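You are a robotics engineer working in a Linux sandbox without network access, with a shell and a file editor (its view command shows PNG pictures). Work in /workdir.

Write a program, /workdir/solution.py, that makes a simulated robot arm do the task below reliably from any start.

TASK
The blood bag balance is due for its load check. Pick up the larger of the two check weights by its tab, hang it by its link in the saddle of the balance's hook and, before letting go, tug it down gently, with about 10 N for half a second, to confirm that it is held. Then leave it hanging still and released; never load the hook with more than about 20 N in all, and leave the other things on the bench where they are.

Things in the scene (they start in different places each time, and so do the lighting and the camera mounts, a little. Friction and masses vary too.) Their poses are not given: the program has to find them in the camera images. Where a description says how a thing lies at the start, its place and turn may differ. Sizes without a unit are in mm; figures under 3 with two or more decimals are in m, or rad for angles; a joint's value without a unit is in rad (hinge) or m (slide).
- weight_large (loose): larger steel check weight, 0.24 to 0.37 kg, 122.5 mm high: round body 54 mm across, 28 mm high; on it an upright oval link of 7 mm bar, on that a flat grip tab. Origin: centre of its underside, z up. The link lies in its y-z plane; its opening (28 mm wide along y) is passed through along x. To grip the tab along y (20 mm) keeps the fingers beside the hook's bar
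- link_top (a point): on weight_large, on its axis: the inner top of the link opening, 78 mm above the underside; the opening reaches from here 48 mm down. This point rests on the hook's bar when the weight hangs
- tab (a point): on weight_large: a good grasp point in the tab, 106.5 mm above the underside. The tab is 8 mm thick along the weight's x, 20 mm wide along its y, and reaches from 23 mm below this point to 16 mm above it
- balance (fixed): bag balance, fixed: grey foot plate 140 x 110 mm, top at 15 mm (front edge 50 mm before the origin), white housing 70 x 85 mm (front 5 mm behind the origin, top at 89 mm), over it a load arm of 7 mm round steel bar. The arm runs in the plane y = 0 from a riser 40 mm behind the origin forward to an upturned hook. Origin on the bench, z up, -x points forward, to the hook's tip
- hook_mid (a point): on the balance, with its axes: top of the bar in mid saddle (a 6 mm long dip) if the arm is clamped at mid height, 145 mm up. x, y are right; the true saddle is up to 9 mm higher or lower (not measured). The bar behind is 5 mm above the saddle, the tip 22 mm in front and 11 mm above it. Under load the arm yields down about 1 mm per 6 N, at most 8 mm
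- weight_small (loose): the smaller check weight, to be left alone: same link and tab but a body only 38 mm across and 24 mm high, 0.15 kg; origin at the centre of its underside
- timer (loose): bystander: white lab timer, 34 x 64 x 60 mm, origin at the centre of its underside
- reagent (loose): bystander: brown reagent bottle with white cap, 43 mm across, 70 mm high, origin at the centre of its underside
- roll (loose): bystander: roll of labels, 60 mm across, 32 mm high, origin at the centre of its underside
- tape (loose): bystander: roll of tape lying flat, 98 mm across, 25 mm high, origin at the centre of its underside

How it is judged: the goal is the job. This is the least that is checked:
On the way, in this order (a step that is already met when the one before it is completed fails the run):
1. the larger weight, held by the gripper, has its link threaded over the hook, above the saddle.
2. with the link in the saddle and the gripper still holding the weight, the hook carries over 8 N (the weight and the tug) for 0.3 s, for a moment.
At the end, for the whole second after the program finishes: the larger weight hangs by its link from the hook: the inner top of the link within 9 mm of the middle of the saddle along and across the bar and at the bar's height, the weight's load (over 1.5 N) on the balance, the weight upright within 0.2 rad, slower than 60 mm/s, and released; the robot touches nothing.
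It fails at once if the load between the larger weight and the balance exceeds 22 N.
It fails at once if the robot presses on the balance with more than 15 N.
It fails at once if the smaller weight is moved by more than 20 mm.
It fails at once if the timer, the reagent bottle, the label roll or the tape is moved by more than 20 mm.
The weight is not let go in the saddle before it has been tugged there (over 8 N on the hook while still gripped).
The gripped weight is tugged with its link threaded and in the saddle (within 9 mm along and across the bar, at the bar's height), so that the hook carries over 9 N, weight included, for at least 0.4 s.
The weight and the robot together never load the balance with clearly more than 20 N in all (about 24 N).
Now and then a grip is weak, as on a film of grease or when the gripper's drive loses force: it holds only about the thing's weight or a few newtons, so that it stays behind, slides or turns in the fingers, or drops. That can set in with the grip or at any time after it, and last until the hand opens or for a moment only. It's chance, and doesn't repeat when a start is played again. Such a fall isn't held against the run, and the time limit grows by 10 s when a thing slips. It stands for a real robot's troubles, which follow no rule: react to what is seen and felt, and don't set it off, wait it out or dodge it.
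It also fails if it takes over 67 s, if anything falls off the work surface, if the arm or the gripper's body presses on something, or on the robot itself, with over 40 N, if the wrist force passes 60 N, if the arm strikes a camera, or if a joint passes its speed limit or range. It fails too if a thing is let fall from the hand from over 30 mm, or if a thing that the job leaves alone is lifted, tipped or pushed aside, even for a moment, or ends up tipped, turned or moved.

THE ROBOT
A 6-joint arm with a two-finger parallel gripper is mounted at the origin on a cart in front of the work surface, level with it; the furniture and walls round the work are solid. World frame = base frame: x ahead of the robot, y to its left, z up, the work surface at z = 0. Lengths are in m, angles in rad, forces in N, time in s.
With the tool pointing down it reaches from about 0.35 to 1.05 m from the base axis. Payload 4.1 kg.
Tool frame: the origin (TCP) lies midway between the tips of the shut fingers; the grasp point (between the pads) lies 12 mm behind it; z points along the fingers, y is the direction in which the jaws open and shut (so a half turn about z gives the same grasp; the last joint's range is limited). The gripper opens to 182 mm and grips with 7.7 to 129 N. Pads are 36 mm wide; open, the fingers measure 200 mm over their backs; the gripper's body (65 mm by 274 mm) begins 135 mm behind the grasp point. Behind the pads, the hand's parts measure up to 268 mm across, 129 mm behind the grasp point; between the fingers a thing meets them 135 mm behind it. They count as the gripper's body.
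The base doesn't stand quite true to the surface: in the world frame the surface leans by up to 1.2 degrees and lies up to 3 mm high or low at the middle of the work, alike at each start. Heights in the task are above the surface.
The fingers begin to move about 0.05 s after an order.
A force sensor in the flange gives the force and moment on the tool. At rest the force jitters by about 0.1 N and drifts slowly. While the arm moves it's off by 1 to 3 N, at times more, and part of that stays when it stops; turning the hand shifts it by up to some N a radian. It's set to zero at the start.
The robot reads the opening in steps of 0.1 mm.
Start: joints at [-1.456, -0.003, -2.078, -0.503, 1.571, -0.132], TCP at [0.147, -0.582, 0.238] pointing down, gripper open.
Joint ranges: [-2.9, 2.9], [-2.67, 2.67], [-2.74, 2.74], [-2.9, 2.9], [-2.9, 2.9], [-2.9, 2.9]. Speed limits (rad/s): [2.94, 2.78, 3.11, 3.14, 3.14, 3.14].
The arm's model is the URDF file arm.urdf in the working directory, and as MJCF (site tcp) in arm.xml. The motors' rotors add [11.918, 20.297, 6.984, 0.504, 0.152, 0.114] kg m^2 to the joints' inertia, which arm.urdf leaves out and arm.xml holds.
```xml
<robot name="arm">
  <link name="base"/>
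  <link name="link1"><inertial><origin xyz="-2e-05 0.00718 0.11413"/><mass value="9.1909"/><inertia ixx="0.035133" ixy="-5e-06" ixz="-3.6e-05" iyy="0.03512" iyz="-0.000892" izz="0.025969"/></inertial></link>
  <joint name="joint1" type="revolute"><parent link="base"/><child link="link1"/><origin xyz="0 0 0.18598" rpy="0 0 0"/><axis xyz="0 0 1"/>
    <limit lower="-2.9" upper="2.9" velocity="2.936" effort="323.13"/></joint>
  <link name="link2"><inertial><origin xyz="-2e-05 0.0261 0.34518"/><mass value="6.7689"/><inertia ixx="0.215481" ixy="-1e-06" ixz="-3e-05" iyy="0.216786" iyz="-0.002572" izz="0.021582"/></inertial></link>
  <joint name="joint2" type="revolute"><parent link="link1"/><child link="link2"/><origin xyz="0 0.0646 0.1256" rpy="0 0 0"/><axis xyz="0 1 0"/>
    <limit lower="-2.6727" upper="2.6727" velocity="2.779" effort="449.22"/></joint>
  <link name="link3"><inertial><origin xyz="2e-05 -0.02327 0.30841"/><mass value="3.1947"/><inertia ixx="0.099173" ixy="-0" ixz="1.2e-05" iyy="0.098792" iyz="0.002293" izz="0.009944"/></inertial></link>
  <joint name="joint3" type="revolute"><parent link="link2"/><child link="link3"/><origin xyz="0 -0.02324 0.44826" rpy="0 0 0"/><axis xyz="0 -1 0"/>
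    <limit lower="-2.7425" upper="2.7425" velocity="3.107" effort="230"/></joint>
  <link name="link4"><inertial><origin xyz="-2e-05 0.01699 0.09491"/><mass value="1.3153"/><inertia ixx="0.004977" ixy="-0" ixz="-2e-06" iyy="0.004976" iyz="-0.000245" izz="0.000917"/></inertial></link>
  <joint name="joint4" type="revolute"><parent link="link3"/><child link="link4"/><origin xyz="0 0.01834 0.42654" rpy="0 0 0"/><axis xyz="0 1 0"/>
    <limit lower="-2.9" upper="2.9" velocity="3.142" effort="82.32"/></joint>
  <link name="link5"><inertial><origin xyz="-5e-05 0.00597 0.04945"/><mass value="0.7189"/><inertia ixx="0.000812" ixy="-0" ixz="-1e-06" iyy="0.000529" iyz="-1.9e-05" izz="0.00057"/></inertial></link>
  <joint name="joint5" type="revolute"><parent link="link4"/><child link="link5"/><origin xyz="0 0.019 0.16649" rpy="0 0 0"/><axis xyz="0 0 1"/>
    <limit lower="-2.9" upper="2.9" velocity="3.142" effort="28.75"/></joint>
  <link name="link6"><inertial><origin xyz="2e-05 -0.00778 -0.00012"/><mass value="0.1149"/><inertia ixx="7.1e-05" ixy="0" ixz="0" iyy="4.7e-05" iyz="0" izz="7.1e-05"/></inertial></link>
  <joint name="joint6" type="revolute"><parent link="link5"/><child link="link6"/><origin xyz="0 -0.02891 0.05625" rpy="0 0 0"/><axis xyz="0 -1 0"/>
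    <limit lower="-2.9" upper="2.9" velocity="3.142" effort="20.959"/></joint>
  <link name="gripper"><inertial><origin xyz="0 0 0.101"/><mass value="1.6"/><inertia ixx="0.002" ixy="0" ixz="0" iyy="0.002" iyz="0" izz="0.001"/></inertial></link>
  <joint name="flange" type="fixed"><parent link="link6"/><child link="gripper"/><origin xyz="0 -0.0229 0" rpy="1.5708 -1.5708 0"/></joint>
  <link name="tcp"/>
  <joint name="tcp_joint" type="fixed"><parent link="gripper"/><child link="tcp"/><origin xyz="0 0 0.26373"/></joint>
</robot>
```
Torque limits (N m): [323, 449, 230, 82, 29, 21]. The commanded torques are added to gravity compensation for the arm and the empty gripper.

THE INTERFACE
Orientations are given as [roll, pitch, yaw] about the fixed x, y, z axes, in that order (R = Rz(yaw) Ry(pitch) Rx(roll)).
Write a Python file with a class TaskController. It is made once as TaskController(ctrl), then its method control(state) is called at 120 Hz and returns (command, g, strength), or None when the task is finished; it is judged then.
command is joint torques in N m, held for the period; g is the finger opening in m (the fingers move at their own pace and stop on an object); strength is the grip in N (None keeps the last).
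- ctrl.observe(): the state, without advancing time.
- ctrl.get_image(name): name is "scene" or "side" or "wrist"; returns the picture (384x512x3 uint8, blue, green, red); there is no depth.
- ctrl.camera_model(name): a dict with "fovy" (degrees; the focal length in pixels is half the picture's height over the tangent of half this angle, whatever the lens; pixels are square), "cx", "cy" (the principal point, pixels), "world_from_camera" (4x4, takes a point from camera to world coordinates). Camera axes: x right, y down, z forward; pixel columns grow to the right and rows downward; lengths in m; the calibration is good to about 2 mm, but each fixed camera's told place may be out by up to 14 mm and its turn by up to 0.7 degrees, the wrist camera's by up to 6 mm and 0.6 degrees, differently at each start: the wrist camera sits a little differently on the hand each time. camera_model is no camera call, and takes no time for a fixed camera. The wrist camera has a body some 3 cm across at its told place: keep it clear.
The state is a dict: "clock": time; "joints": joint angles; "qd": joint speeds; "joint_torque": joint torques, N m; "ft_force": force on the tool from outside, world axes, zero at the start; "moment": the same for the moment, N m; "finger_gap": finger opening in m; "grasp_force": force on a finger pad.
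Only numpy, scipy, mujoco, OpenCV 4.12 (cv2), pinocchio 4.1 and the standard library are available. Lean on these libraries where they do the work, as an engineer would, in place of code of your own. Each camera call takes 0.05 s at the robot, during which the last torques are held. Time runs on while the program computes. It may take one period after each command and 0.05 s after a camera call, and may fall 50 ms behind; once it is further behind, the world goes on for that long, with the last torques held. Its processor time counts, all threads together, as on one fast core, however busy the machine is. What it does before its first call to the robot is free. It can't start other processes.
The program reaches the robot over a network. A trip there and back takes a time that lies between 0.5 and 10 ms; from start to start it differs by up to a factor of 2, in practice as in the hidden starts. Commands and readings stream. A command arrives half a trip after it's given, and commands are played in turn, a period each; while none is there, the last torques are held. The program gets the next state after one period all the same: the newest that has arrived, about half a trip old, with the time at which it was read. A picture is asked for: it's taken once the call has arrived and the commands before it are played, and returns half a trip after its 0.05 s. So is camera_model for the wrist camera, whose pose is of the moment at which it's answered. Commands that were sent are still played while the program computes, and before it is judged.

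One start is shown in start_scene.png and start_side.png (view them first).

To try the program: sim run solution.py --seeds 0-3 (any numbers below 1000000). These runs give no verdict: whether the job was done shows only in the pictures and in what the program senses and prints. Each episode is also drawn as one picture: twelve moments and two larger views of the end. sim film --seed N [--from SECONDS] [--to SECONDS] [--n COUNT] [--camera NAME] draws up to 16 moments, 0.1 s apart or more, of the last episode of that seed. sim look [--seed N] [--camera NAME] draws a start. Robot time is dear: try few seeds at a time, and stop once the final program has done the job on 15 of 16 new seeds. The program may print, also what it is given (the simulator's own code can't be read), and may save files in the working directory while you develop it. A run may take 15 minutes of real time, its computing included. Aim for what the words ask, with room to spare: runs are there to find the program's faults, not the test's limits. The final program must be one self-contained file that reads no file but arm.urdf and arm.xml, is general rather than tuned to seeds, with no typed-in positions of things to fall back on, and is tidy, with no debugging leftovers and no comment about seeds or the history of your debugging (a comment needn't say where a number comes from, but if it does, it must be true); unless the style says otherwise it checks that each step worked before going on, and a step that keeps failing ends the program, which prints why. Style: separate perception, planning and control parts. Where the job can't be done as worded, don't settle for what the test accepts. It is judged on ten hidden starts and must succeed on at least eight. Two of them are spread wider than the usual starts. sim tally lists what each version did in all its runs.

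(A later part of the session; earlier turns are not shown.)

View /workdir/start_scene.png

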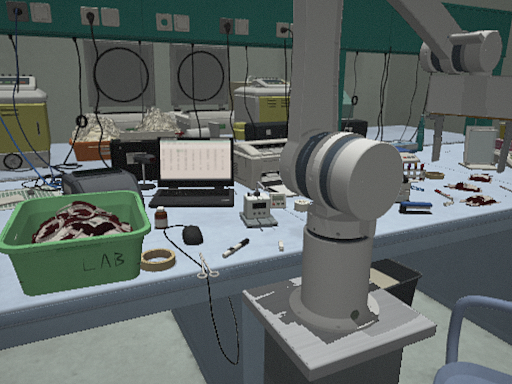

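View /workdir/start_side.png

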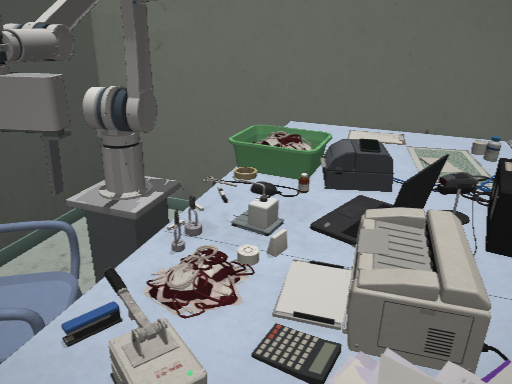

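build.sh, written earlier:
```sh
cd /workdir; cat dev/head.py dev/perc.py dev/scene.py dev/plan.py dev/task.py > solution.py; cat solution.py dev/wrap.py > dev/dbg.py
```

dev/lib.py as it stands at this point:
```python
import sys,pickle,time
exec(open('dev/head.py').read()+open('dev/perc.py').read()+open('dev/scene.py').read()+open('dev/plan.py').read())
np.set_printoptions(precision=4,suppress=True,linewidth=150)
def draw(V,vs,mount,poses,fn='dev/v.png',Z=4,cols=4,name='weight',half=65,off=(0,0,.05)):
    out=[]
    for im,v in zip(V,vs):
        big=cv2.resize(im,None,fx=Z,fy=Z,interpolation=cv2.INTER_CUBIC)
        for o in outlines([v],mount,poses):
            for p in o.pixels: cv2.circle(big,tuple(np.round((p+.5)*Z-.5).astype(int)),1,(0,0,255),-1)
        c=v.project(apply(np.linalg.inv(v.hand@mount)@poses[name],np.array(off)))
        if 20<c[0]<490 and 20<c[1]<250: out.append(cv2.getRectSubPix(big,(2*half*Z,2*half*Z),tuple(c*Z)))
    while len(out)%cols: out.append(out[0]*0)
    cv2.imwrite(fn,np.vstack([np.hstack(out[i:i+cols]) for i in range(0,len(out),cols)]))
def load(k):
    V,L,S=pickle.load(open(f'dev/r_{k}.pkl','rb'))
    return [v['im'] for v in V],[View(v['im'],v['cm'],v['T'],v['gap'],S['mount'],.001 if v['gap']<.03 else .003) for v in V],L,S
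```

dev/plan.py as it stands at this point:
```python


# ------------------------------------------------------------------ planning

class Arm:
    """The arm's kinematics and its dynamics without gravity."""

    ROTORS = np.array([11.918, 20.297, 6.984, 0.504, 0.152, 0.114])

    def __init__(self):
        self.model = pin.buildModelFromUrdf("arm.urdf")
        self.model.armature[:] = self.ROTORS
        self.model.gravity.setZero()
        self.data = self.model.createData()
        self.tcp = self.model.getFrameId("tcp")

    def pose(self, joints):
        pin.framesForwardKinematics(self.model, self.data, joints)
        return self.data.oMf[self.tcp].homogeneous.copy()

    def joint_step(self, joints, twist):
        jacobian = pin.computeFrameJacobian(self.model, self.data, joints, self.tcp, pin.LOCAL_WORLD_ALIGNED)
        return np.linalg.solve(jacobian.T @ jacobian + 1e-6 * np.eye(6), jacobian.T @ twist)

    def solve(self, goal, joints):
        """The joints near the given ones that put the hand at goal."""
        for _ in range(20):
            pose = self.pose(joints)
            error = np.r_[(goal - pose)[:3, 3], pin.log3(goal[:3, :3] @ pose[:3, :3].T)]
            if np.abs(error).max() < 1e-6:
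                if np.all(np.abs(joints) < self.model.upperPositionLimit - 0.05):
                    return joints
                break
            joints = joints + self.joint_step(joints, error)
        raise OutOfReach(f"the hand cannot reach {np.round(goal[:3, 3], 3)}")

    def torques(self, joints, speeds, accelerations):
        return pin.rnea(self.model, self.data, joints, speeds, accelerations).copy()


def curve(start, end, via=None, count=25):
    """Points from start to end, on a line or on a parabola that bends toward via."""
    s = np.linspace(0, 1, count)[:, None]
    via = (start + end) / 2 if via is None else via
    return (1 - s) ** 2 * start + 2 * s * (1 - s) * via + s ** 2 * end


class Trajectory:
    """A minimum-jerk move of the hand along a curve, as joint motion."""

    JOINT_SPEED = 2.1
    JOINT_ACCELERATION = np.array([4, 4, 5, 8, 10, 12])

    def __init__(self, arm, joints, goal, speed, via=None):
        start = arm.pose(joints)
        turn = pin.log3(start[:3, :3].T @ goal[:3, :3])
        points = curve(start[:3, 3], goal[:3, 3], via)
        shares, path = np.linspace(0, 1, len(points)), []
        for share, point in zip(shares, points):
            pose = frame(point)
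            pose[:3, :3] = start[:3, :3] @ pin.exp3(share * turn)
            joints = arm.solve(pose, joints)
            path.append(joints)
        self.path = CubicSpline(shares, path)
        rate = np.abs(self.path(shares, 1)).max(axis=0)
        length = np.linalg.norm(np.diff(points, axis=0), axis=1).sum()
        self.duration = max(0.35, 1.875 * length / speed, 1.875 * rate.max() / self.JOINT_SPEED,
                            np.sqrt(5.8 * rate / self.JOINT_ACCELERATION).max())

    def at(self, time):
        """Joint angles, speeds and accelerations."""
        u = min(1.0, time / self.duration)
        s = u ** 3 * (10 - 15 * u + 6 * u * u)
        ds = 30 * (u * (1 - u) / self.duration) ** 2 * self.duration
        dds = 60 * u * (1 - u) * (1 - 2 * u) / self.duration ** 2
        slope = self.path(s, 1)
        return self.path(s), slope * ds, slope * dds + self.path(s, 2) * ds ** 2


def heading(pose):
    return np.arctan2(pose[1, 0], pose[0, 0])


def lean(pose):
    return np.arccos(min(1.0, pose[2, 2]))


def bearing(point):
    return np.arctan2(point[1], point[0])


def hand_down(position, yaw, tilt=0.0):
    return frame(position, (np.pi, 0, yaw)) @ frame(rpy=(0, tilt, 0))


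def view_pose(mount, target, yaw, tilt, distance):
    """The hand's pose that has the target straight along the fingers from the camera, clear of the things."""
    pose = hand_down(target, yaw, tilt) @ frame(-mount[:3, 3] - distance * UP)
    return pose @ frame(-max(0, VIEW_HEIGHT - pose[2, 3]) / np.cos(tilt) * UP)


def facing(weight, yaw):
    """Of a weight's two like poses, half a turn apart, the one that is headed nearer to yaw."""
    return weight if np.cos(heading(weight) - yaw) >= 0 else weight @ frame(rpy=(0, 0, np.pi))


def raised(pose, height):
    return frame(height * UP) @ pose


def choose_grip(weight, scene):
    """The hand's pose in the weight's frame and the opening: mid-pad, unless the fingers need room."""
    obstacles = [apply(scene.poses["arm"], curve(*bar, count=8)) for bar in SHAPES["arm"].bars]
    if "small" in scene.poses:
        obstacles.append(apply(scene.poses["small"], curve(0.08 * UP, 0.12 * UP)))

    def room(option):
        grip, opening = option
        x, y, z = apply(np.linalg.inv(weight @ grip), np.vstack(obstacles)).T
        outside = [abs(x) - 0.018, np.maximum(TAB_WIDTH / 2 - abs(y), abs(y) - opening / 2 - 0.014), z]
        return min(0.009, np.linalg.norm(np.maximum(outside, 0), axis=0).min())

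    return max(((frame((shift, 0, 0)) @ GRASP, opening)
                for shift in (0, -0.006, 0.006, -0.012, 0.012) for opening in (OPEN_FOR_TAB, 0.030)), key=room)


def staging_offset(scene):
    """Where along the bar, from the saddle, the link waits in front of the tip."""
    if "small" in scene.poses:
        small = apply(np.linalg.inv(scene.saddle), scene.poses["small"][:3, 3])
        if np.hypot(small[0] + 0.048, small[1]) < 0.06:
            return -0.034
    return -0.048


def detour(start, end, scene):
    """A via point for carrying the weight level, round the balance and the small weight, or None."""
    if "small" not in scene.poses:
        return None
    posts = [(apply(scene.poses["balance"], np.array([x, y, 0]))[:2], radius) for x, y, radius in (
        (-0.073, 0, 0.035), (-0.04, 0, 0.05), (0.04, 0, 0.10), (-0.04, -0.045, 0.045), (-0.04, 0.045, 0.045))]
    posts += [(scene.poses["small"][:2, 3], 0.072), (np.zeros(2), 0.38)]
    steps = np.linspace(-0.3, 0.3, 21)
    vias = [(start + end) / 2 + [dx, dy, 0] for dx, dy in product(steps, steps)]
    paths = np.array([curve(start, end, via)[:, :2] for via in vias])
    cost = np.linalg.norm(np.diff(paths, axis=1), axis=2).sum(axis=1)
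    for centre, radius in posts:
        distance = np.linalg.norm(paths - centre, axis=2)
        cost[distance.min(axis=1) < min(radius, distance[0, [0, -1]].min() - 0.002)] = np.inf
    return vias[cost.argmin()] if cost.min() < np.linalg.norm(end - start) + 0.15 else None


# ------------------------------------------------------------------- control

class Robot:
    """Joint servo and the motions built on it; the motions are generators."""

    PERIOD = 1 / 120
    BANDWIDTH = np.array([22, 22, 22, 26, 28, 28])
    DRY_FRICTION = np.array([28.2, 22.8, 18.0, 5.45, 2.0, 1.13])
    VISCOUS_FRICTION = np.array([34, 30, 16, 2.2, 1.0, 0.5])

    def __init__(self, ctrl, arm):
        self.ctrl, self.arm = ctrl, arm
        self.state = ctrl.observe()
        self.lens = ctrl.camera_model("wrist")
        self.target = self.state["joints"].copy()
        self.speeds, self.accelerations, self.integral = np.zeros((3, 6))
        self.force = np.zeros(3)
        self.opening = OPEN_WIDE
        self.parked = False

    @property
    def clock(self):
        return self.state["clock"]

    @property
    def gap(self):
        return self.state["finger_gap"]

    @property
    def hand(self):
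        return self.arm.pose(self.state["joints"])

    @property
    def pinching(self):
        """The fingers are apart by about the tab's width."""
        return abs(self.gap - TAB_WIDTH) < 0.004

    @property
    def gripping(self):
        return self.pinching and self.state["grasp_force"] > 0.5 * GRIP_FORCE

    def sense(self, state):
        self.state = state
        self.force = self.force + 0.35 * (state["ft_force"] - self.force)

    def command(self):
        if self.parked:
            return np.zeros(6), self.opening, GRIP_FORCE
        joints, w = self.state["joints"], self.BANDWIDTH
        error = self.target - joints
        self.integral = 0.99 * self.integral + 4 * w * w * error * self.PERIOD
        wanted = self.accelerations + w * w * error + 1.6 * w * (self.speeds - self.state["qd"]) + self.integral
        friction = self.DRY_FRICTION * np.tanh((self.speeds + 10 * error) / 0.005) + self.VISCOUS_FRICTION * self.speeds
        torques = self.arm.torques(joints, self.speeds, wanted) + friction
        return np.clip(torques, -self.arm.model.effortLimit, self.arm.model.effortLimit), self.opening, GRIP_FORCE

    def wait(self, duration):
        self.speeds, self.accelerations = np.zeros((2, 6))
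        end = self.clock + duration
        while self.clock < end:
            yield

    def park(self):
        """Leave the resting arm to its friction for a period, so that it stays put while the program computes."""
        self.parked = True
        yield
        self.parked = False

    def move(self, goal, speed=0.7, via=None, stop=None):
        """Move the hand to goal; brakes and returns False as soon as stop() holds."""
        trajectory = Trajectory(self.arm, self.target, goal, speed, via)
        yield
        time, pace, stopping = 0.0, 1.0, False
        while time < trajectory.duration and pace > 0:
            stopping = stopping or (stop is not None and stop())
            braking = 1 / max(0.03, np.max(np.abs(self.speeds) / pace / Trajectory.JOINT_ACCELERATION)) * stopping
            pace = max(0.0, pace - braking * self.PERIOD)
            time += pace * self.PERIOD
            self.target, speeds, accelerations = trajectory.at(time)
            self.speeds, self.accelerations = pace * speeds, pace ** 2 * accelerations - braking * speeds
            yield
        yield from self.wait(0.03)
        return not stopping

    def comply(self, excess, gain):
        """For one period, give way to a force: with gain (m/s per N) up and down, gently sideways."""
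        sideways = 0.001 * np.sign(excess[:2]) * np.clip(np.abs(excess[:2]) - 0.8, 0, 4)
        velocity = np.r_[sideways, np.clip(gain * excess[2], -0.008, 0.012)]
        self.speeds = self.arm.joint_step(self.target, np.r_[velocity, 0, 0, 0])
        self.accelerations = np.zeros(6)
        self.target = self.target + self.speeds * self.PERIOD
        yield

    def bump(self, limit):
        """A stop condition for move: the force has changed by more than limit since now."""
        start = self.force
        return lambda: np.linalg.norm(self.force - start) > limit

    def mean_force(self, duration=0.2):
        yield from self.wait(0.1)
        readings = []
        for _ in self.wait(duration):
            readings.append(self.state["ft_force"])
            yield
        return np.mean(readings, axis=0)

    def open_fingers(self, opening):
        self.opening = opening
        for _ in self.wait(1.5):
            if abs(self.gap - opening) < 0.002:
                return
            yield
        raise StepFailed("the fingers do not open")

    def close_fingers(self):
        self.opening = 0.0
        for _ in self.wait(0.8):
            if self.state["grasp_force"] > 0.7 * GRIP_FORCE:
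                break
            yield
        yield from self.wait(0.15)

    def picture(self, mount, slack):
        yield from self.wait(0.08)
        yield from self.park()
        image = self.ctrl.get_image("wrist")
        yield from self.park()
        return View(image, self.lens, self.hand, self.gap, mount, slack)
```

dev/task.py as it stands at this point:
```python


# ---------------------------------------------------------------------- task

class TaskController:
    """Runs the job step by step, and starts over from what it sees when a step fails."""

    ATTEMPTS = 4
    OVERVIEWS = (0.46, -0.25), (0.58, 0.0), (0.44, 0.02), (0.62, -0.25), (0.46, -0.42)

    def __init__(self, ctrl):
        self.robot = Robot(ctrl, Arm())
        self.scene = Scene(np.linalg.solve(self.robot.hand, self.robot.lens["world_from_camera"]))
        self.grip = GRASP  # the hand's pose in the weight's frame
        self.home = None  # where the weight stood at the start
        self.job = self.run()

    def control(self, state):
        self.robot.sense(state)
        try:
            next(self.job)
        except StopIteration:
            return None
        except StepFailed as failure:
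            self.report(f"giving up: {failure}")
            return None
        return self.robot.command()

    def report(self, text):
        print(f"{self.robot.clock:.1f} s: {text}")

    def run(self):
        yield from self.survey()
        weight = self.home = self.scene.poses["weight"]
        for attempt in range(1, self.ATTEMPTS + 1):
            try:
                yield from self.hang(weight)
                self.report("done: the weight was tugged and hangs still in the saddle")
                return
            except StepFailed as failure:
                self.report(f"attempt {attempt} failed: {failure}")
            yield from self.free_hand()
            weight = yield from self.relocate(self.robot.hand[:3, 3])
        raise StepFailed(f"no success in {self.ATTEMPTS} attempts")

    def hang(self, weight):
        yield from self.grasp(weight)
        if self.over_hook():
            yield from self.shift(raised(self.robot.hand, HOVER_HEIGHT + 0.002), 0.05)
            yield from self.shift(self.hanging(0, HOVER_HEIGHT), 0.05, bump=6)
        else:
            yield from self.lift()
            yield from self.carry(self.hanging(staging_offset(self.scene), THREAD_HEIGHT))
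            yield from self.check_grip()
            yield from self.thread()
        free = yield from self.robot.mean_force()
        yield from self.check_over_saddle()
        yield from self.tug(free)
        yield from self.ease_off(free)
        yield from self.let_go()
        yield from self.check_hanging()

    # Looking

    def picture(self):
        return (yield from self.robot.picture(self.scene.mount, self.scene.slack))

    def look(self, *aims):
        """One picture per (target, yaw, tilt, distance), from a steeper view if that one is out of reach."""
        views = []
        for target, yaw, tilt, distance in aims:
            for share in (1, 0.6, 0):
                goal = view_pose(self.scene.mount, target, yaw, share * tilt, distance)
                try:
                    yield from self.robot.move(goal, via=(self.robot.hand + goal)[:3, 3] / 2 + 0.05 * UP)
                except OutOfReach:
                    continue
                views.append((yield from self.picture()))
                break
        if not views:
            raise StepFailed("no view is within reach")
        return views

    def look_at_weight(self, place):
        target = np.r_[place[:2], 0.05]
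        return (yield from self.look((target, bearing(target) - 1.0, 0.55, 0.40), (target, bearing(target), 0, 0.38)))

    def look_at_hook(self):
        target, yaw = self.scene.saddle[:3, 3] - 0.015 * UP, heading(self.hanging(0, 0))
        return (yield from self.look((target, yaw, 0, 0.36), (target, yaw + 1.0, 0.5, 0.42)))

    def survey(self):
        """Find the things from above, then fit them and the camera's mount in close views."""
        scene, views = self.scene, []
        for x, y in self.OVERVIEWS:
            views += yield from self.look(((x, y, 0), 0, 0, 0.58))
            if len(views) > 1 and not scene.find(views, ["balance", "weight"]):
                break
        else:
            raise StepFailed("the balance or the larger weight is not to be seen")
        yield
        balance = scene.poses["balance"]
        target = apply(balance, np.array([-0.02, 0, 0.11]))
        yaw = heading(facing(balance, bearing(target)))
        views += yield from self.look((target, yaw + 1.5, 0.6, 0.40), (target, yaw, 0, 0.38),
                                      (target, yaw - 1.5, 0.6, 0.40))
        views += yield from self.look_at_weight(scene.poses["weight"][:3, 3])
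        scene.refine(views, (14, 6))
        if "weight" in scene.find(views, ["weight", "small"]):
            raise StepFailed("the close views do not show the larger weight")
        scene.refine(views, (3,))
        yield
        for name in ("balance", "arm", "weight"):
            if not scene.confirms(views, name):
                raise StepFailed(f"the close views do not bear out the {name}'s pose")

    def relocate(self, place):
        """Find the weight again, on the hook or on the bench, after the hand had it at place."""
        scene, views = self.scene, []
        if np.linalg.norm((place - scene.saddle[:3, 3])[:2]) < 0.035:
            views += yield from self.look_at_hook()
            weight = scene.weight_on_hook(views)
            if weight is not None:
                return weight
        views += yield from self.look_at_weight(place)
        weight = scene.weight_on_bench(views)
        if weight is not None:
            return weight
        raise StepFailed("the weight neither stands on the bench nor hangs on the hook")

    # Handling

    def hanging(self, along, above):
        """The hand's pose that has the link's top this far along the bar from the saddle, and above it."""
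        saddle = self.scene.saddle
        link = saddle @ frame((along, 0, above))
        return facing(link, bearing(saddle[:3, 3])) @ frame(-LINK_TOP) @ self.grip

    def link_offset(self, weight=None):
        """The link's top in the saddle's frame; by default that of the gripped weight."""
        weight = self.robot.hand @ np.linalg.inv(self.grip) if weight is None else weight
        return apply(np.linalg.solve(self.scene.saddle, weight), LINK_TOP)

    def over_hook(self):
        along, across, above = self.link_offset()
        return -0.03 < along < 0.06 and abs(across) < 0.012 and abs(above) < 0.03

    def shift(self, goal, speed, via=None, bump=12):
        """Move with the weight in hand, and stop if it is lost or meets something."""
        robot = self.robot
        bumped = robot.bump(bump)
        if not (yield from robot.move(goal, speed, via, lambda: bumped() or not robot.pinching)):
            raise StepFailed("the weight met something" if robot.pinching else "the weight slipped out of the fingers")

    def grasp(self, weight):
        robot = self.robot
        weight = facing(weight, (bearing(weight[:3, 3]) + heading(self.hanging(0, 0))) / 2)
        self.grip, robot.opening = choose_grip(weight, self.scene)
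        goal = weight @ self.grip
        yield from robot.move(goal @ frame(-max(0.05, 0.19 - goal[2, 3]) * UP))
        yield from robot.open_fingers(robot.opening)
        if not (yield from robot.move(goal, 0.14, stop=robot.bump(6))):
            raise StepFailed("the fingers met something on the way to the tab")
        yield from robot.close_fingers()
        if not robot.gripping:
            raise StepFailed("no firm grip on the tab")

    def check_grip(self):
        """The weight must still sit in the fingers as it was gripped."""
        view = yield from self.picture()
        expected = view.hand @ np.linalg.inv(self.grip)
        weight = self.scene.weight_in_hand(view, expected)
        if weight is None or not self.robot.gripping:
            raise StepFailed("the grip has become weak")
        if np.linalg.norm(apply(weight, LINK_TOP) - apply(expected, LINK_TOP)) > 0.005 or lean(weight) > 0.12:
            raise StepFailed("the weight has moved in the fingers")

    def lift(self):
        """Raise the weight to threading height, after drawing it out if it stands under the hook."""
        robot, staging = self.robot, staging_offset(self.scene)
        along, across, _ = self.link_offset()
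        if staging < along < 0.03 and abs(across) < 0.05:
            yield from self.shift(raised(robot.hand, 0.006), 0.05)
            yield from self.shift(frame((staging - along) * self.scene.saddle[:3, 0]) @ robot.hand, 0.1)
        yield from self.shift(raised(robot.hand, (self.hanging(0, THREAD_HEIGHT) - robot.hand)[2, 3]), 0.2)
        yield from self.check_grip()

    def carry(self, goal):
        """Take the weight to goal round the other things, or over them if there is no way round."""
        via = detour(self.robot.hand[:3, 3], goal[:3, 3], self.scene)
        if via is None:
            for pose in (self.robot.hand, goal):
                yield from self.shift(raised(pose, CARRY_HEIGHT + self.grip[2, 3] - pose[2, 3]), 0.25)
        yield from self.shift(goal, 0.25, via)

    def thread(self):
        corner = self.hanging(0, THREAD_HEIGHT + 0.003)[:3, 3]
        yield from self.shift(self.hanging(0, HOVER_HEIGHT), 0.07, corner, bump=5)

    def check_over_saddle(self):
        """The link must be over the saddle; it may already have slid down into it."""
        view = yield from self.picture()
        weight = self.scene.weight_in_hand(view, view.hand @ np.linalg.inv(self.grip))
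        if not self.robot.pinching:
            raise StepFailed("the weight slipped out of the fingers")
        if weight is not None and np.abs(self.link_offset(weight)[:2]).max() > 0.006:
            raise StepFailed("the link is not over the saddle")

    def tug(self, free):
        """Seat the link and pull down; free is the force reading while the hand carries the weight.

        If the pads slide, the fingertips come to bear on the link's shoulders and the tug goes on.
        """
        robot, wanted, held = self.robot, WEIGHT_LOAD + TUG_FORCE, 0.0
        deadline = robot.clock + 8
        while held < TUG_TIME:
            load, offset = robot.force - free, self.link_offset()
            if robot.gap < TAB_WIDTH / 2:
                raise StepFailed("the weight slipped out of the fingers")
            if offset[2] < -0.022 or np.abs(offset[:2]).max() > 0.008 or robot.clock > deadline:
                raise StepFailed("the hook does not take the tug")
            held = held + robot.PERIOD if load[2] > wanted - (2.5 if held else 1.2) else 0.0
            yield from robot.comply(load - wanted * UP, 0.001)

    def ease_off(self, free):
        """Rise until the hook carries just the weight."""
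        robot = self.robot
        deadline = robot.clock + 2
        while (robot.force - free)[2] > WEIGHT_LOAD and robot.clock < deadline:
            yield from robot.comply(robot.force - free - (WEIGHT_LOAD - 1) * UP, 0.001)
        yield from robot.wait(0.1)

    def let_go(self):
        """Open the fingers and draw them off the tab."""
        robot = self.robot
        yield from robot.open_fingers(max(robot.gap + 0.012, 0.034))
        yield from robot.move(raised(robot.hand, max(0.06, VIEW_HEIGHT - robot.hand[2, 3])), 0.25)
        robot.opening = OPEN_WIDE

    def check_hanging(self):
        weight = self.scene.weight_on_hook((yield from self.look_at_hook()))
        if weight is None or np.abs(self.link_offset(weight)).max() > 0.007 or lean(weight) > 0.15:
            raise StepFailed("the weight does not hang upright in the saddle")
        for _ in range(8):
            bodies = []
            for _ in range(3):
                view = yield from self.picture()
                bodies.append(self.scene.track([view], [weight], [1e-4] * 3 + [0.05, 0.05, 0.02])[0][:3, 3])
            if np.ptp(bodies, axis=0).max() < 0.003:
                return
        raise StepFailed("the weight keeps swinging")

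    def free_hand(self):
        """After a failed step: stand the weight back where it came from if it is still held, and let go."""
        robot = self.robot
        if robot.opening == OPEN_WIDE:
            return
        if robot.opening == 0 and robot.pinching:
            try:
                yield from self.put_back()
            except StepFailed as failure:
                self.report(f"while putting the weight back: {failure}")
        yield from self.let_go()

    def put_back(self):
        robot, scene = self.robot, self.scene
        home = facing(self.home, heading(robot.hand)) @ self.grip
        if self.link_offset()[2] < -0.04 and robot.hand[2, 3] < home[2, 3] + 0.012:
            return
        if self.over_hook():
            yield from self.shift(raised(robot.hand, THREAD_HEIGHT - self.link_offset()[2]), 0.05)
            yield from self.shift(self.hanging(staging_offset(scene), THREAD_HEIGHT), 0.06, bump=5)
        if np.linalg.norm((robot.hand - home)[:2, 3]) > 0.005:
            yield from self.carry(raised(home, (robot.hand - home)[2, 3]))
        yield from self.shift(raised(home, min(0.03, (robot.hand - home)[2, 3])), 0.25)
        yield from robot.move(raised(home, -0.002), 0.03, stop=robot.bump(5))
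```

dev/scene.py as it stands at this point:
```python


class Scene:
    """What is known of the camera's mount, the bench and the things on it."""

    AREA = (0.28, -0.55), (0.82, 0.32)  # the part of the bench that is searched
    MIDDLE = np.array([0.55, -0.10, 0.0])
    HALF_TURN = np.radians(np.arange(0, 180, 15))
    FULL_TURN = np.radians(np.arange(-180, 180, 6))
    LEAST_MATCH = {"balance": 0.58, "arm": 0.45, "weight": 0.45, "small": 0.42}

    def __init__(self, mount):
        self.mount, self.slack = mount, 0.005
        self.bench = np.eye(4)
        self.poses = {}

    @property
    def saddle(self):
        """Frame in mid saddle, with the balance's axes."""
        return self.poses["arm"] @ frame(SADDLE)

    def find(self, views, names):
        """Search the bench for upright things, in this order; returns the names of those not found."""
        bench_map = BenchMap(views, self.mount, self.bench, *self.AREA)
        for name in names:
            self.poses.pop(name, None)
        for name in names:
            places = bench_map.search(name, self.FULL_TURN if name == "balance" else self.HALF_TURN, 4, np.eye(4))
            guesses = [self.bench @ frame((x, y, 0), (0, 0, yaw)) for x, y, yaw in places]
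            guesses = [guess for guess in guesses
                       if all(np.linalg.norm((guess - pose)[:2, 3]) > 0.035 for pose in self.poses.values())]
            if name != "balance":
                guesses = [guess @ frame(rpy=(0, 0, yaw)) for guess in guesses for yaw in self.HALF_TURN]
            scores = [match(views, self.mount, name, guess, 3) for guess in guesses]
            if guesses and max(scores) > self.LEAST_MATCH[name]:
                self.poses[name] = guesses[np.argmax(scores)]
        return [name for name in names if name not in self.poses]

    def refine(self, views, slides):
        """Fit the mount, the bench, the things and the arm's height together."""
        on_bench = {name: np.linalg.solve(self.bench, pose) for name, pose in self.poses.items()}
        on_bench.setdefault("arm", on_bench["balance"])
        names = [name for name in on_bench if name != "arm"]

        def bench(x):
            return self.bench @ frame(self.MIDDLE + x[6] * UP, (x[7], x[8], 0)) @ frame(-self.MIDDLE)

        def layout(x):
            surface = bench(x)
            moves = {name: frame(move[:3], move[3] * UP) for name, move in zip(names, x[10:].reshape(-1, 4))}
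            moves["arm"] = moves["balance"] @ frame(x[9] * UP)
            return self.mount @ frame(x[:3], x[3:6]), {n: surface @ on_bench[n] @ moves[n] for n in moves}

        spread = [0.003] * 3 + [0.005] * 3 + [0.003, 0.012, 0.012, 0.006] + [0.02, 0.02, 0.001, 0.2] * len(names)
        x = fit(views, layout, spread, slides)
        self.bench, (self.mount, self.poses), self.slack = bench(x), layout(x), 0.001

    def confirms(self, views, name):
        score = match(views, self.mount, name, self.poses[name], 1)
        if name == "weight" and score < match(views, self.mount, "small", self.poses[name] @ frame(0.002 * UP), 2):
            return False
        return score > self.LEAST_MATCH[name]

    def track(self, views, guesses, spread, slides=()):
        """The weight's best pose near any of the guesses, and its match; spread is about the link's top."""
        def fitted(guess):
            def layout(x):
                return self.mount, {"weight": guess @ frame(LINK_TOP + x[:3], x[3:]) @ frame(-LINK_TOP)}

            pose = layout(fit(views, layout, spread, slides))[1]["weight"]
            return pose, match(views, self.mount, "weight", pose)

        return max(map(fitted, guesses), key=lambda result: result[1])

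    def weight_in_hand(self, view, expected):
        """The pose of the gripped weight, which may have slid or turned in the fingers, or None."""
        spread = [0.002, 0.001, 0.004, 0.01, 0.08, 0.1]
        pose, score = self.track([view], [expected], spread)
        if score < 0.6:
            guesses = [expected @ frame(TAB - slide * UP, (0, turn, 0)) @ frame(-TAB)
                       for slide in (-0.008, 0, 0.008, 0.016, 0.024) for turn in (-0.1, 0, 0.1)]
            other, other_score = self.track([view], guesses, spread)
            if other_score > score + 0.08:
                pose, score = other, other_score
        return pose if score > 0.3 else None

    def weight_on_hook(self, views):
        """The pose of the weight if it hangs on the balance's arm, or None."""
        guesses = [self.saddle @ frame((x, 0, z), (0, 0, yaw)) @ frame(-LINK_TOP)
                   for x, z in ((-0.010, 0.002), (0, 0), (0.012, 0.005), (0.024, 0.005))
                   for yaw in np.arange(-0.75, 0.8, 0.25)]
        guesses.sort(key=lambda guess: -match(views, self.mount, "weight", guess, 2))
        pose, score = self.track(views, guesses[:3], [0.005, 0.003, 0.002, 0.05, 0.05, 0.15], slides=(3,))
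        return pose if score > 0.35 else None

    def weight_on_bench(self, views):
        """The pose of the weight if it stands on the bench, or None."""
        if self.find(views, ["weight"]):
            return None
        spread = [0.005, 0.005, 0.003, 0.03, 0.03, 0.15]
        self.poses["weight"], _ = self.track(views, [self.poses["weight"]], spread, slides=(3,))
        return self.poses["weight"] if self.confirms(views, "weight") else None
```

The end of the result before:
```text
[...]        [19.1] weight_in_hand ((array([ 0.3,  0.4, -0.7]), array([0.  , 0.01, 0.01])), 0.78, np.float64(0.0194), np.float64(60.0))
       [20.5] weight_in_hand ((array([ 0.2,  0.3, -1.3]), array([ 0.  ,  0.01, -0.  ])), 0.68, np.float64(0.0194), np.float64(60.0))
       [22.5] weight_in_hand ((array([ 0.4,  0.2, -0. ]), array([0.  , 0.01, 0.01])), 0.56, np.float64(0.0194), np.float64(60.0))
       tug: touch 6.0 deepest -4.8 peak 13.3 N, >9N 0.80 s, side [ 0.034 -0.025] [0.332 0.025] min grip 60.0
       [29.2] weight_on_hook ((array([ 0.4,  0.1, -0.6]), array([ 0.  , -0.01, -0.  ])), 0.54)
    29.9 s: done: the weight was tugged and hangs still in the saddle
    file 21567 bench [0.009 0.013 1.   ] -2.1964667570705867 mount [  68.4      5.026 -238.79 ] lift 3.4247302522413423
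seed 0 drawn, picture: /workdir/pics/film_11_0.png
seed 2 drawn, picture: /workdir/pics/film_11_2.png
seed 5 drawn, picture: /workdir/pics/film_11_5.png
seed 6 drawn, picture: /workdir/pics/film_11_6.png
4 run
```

```bash
cd /workdir && python - <<'E'
import pickle,numpy as np,cv2
np.set_printoptions(precision=2,suppress=True,linewidth=170)
V,L,S=pickle.load(open('dev/r_21567.pkl','rb'))
i=np.searchsorted(L[:,0],22.45);L[:,1:4]*=1e3;L[:,12:]*=1e3
print(L[i:i+40:2][:,[0,1,2,3,4,5,6,12,13,14,15]]);print(L[i+40:i+480:12][:,[0,1,2,3,4,5,6,10,11]])
im=[cv2.imread(f'pics/film_11_{s}.png')[675:] for s in (0,2,5,6)];cv2.imwrite('dev/v.png',np.vstack(im))
E
```

View /workdir/dev/v.png

```text
[[ 22.45 480.13  55.33 164.79  -5.74  -0.99  -3.03  -0.49   0.17  -0.34  -0.85]
 [ 22.47 480.13  55.33 164.79  -5.63  -0.83  -3.08  -0.47   0.18  -0.33  -0.85]
 [ 22.97 480.13  55.32 164.79  -5.51  -0.64  -2.19  -0.47   0.46  -0.5   -1.28]
 [ 22.98 480.11  55.34 164.66  -5.71  -0.38  -1.79  -0.49   0.52  -0.5   -1.37]
 [ 23.   480.06  55.33 164.44  -5.67  -0.7   -2.75  -0.48   0.43  -0.33  -1.16]
 [ 23.02 480.02  55.34 164.2   -5.62  -0.74  -2.37  -0.48   0.29  -0.16  -0.9 ]
 [ 23.03 479.98  55.33 163.96  -5.68  -1.44  -2.81  -0.48   0.15   0.02  -0.64]
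 [ 23.05 479.94  55.34 163.73  -5.7   -1.19  -2.53  -0.48   0.01   0.16  -0.43]
 [ 23.07 479.91  55.34 163.51  -5.89  -1.31  -2.98  -0.47  -0.12   0.26  -0.28]
 [ 23.08 479.89  55.35 163.32  -5.62  -1.28  -2.97  -0.49  -0.21   0.32  -0.2 ]
 [ 23.1  479.89  55.34 163.17  -5.49  -1.36  -2.99  -0.48  -0.26   0.33  -0.15]
 [ 23.12 479.91  55.34 163.03  -5.71  -0.98  -3.27  -0.48  -0.32   0.3   -0.13]
 [ 23.13 479.93  55.34 162.91  -5.56  -1.36  -3.13  -0.47  -0.33   0.27  -0.12]
 [ 23.15 479.95  55.34 162.8   -5.71  -1.32  -3.2   -0.48  -0.34   0.22  -0.14]
 [ 23.17 479.96  55.34 162.68  -5.56  -1.46  -2.73  -0.48  -0.32   0.19  -0.15]
 [ 23.18 479.97  55.34 162.56  -5.53  -1.59  -2.8   -0.47  -0.31   0.18  -0.16]
 [ 23.2  479.97  55.34 162.43  -5.52  -1.58  -2.54  -0.49  -0.3    0.17  -0.18]
 [ 23.22 479.97  55.33 162.31  -5.37  -1.63  -2.36  -0.48  -0.27   0.17  -0.18]
 [ 23.23 479.97  55.34 162.18  -5.35  -1.68  -2.41  -0.49  -0.26   0.16  -0.2 ]
 [ 23.25 479.98  55.33 162.07  -5.72  -1.63  -2.45  -0.48  -0.24   0.14  -0.24]]
[[ 23.27 479.98  55.34 161.95  -5.52  -1.53  -2.58   0.02  60.  ]
 [ 23.37 479.98  55.34 161.19  -5.93  -1.42  -3.01   0.02  60.  ]
 [ 23.47 479.98  55.33 160.42  -5.23  -1.4   -2.52   0.02  60.  ]
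 [ 23.57 479.99  55.33 159.63  -5.79  -1.17  -2.57   0.02  60.  ]
 [ 23.67 480.01  55.34 158.85  -5.65  -1.57  -2.56   0.02  60.  ]
 [ 23.77 480.01  55.33 158.06  -5.77  -1.38  -2.87   0.02  60.  ]
 [ 23.87 480.    55.33 157.25  -5.48  -0.88  -3.03   0.02  60.  ]
 [ 23.97 480.08  55.33 156.52  -5.58  -1.84  -1.88   0.02  60.  ]
 [ 24.07 480.37  55.31 155.96  -5.9   -1.89   1.93   0.02  60.  ]
 [ 24.17 480.62  55.3  155.4   -6.93  -1.86   4.4    0.02  60.  ]
 [ 24.27 480.6   55.16 154.97  -6.86  -1.23   6.07   0.02  60.  ]
 [ 24.37 480.62  55.17 154.7   -6.08  -0.91   7.2    0.02  60.  ]
 [ 24.47 480.59  55.17 154.48  -6.02  -1.44   8.43   0.02  60.  ]
 [ 24.57 480.48  55.17 154.29  -5.37  -1.24   8.96   0.02  60.  ]
 [ 24.67 480.55  55.17 154.2   -5.73  -0.87   7.86   0.02  60.  ]
 [ 24.77 480.5   55.16 154.11  -5.53  -1.2    9.33   0.02  60.  ]
 [ 24.87 480.45  55.17 154.06  -4.92  -1.52   9.19   0.02  60.  ]
 [ 24.97 480.5   55.16 153.94  -5.31  -1.31   9.7    0.02  60.  ]
 [ 25.07 480.44  55.17 153.86  -5.69  -0.75   9.77   0.02  60.  ]
 [ 25.17 480.66  55.16 154.6   -6.08  -0.     5.7    0.02  60.  ]
 [ 25.27 480.29  55.16 155.04  -4.48  -1.3    3.5    0.02  60.  ]
 [ 25.37 480.07  55.17 155.32  -4.36  -0.85   2.28   0.02  60.  ]
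 [ 25.47 479.96  55.18 155.48  -4.47  -0.86   1.4    0.02  60.  ]
 [ 25.57 479.98  55.17 155.64  -4.31  -0.57   0.36   0.02  60.  ]
 [ 25.67 480.    55.17 155.71  -4.56  -0.66   0.     0.02  60.  ]
 [ 25.77 480.    55.18 155.71  -4.6   -1.03  -0.     0.02  60.  ]
 [ 25.87 479.99  55.17 155.71  -5.1   -0.8    0.12   0.03   0.  ]
 [ 25.97 480.01  55.17 156.38  -5.51  -1.32  -2.18   0.03   0.  ]
 [ 26.07 480.22  55.16 168.91  -6.23  -1.15  -1.86   0.03   0.  ]
 [ 26.17 480.26  55.17 192.89  -4.72  -1.63  -0.19   0.03   0.  ]
 [ 26.27 480.12  55.18 211.68  -4.62  -2.24   2.45   0.03   0.  ]
 [ 26.37 479.92  55.18 215.52  -5.47  -1.18  -0.59   0.03   0.  ]
 [ 26.47 479.76  55.18 216.    -4.84  -1.01  -1.2    0.03   0.  ]
 [ 26.57 475.57  55.35 223.86  -3.45  -1.32  -1.87   0.05   0.  ]
 [ 26.67 465.    56.95 240.41  -4.81  -1.13  -0.46   0.08   0.  ]
 [ 26.77 449.53  59.1  255.48  -4.96  -0.48   2.9    0.1    0.  ]
 [ 26.87 432.99  61.35 259.77  -5.75  -1.56   1.85   0.13   0.  ]]
```

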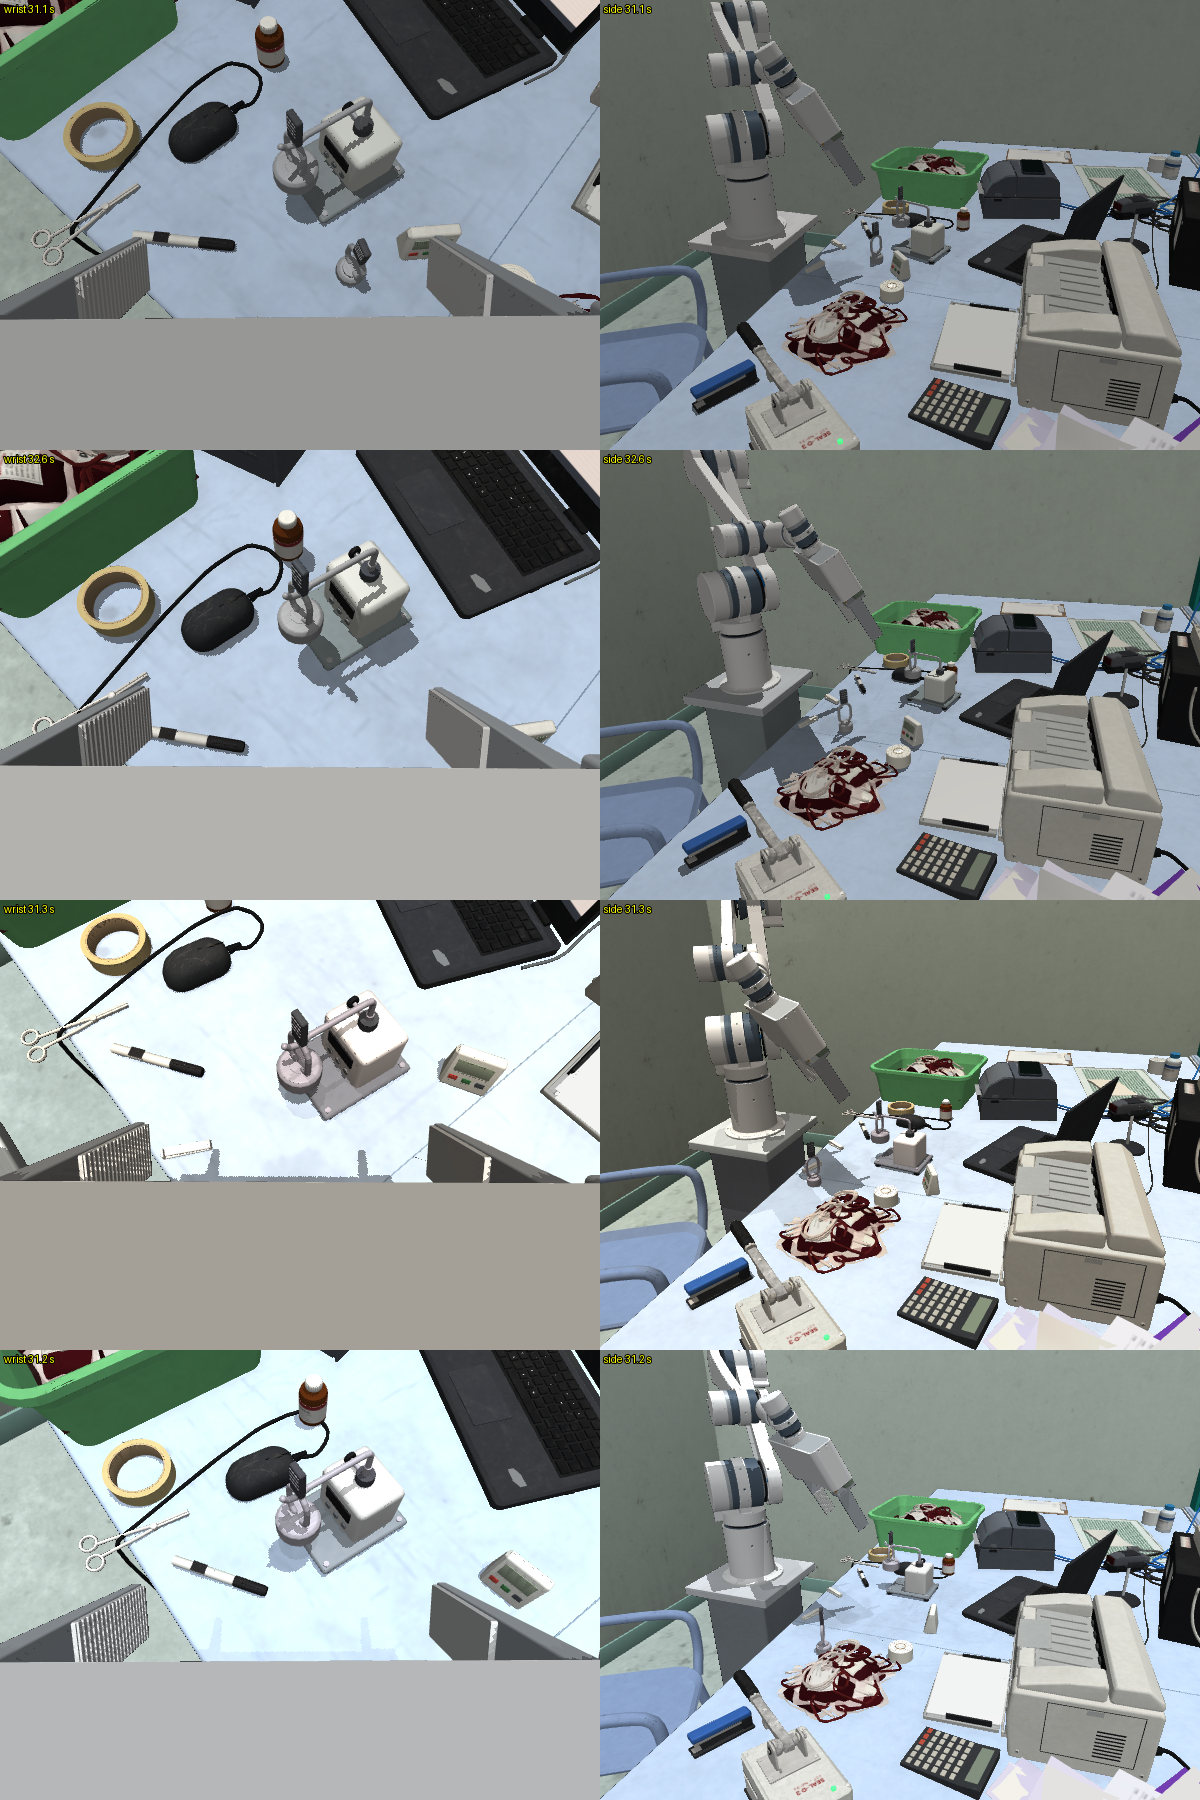

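```bash
cd /workdir && python - <<'E'
s=open('dev/plan.py').read()
s=s.replace('''                if np.all(np.abs(joints) < self.model.upperPositionLimit - 0.05):''','''                if np.all(np.abs(joints) < self.model.upperPositionLimit - 0.05) and self.clear_of_shoulder(goal):''')
s=s.replace('''    def torques(self''','''    def clear_of_shoulder(self, hand):
        return np.linalg.norm(apply(hand, self.BODY_CORNERS)[:, :2], axis=1).min() > 0.19

    def torques(self''')
s=s.replace('''0.152, 0.114])
''','''0.152, 0.114])
    BODY_CORNERS = np.array(list(product((-0.0325, 0.0325), (-0.137, 0, 0.137), (-0.147, -0.264))))
''')
open('dev/plan.py','w').write(s)
s=open('dev/task.py').read()
s=s.replace("bearing(target) - 1.0, 0.55","bearing(target) - 1.25, 0.55").replace("(target, yaw + 1.0, 0.5, 0.42)","(target, bearing(target) + 1.2, 0.5, 0.42)")
open('dev/task.py','w').write(s)
s=open('dev/scene.py').read()
s=s.replace('''            if name != "balance":
                guesses = [guess @ frame(rpy=(0, 0, yaw)) for guess in guesses for yaw in self.HALF_TURN]
            scores = [match(views, self.mount, name, guess, 3) for guess in guesses]
            if guesses and max(scores) > self.LEAST_MATCH[name]:
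                self.poses[name] = guesses[np.argmax(scores)]
''','''            if not guesses:
                continue
            pose, score = self.likeliest(views, name, guesses)
            if name != "balance":
                pose, score = self.likeliest(views, name, [pose @ frame(rpy=(0, 0, yaw)) for yaw in self.HALF_TURN])
            if score > self.LEAST_MATCH[name]:
                self.poses[name] = pose
''').replace('''    def find(self''','''    def likeliest(self, views, name, guesses):
        """The guess that matches the pictures best, and its match."""
        scores = [match(views, self.mount, name, guess, 3) for guess in guesses]
        return guesses[np.argmax(scores)], max(scores)

    def find(self''').replace("if score < 0.6:","if score < 0.55:")
open('dev/scene.py','w').write(s)
E
cat >> dev/wrap.py <<'E'
# fault injection: (step, delay, duration, opening)
_FAULT=None
if _FAULT:
    _t0=[None];_f=getattr(_TC,_FAULT[0])
    def _g(s,*a,**k):
        if _t0[0] is None:_t0[0]=s.robot.clock+_FAULT[1]
        return (yield from _f(s,*a,**k))
    setattr(_TC,_FAULT[0],_g);_cmd=Robot.command
    def _c(s):
        t,g,f=_cmd(s)
        if _t0[0] and g>0 and s.clock>_t0[0]:_t0[0]=-99
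        if _t0[0] and _t0[0]<s.clock<_t0[0]+_FAULT[2]: g,f=_FAULT[3],7.7
        return t,g,f
    Robot.command=_c
E
cat > dev/f.sh <<'E'
cd /workdir; sed "s/^_FAULT=None/_FAULT=$2/" dev/dbg.py > dev/fault_$1.py; sim run dev/fault_$1.py --seeds $1 | sed 's/np.float64//g; s/array//g'
E
sh dev/build.sh; sh dev/f.sh 7 "('carry',0.9,0.3,0.0215)"; sh dev/f.sh 8 "('carry',0.5,0.07,0.0205)"; sh dev/f.sh 9 "('tug',1.2,9,0.0199)"
```

```text
seed 7: ran (25.37 s, 2.03 s of it while the program computed)
  peaks (forces smoothed over 0.04 s; joint_speed as a share of its limit): {'wrist_N': 5.06, 'joint_speed': 0.67}
  printed:
       [12.5] refine 
       [12.5] refine {'balance': (([ 0.559, -0.044, -0.152]), 0.83), 'weight': (([ 0.373, -0.388,  2.62 ]), 0.86), 'small': (([ 0.423, -0.173, -0.381]), 0.69), 'arm': (([ 0.559, -0.044, -0.152]), 0.75)}
       [17.4] weight_in_hand ((([-1. ,  0. ,  0.1]), ([-0.  ,  0.01, -0.03])), 0.65, (0.0194), (60.0))
    18.9 s: attempt 1 failed: the weight slipped out of the fingers
       [23.9] weight_on_bench (None, 0.65)
    23.9 s: giving up: the weight neither stands on the bench nor hangs on the hook
    file 13560 bench [0.005 0.009 1.   ] -4.090507199601459 mount [  67.682   10.901 -241.665] lift 5.593355392698904
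seed 7 drawn, picture: /workdir/pics/film_12_7.png
1 run
seed 8: ran (40.45 s, 3.02 s of it while the program computed)
  peaks (forces smoothed over 0.04 s; joint_speed as a share of its limit): {'wrist_N': 9.55, 'joint_speed': 0.67}
  printed:
       [12.4] refine 
       [12.4] refine {'balance': (([ 0.574, -0.005,  0.216]), 0.81), 'weight': (([ 0.481, -0.145, -0.87 ]), 0.67), 'small': (([ 0.387, -0.322,  2.599]), 0.7), 'arm': (([ 0.574, -0.005,  0.216]), 0.69)}
       [17.3] weight_in_hand ((([-0.3, -0. , -0. ]), ([-0.  ,  0.01,  0.01])), 0.77, (0.0194), (60.0))
       [18.3] weight_in_hand ((([  0.2,   1.2, -18.6]), ([0.01, 0.01, 0.03])), 0.7, (0.0189), (60.0))
    18.4 s: attempt 1 failed: the weight has moved in the fingers
       [25.5] weight_on_bench ((([ 0.484, -0.144, -0.   ]), ([0.   , 0.015, 1.   ])), 0.69)
       [29.1] weight_in_hand ((([ 0.1, -0.1,  0.4]), ([-0.  ,  0.02,  0.04])), 0.79, (0.0194), (60.0))
       [30.2] weight_in_hand ((([ 0.1, -0. ,  0. ]), ([0.  , 0.02, 0.  ])), 0.68, (0.0194), (60.0))
       [32.1] weight_in_hand ((([-0.7,  0.3, -0. ]), ([0.  , 0.03, 0.01])), 0.5, (0.0194), (60.0))
       tug: touch -1.3 deepest -3.7 peak 13.2 N, >9N 0.78 s, side [ 0.39  -0.464] [0.104 0.089] min grip 60.0
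       [38.5] weight_on_hook ((([ 0.8,  0.2, -2.8]), ([ 0.02, -0.01, -0.04])), 0.53)
    39.1 s: done: the weight was tugged and hangs still in the saddle
    file 32438 bench [0.005 0.013 1.   ] -2.3184830101097895 mount [  70.102   10.467 -242.769] lift 3.521788613125592
seed 8 drawn, picture: /workdir/pics/film_13_8.png
1 run
seed 9: ran (32.42 s, 2.04 s of it while the program computed)
  peaks (forces smoothed over 0.04 s; joint_speed as a share of its limit): {'wrist_N': 9.54, 'joint_speed': 0.67}
  printed:
       [12.8] refine 
       [12.8] refine {'balance': (([ 0.524, -0.087,  0.208]), 0.78), 'weight': (([ 0.375, -0.255, -0.033]), 0.73), 'small': (([ 0.436, -0.313,  2.608]), 0.61), 'arm': (([ 0.524, -0.087,  0.208]), 0.65)}
       [17.3] weight_in_hand ((([-0.3,  0.1,  0.7]), ([0.  , 0.  , 0.02])), 0.72, (0.0194), (60.0))
       [18.7] weight_in_hand ((([-0.4,  0.1,  0.5]), ([0.  , 0.  , 0.03])), 0.69, (0.0194), (60.0))
       [20.7] weight_in_hand ((([-0.3, -0. ,  0.6]), ([-0.  ,  0.  ,  0.03])), 0.48, (0.0194), (60.0))
       tug: touch -2.5 deepest -17.2 peak 13.4 N, >9N 3.48 s, side [-0.622  0.273] [0.352 0.166] min grip 1.9
       [30.4] weight_on_hook ((([-0.9,  0.2, -2.1]), ([ 0.  , -0.01,  0.02])), 0.5)
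    31.1 s: done: the weight was tugged and hangs still in the saddle
    file 14120 bench [0.013 0.012 1.   ] -3.691387296455043 mount [  69.147    6.025 -240.357] lift -3.5302070205643172
seed 9 drawn, picture: /workdir/pics/film_14_9.png
1 run
```

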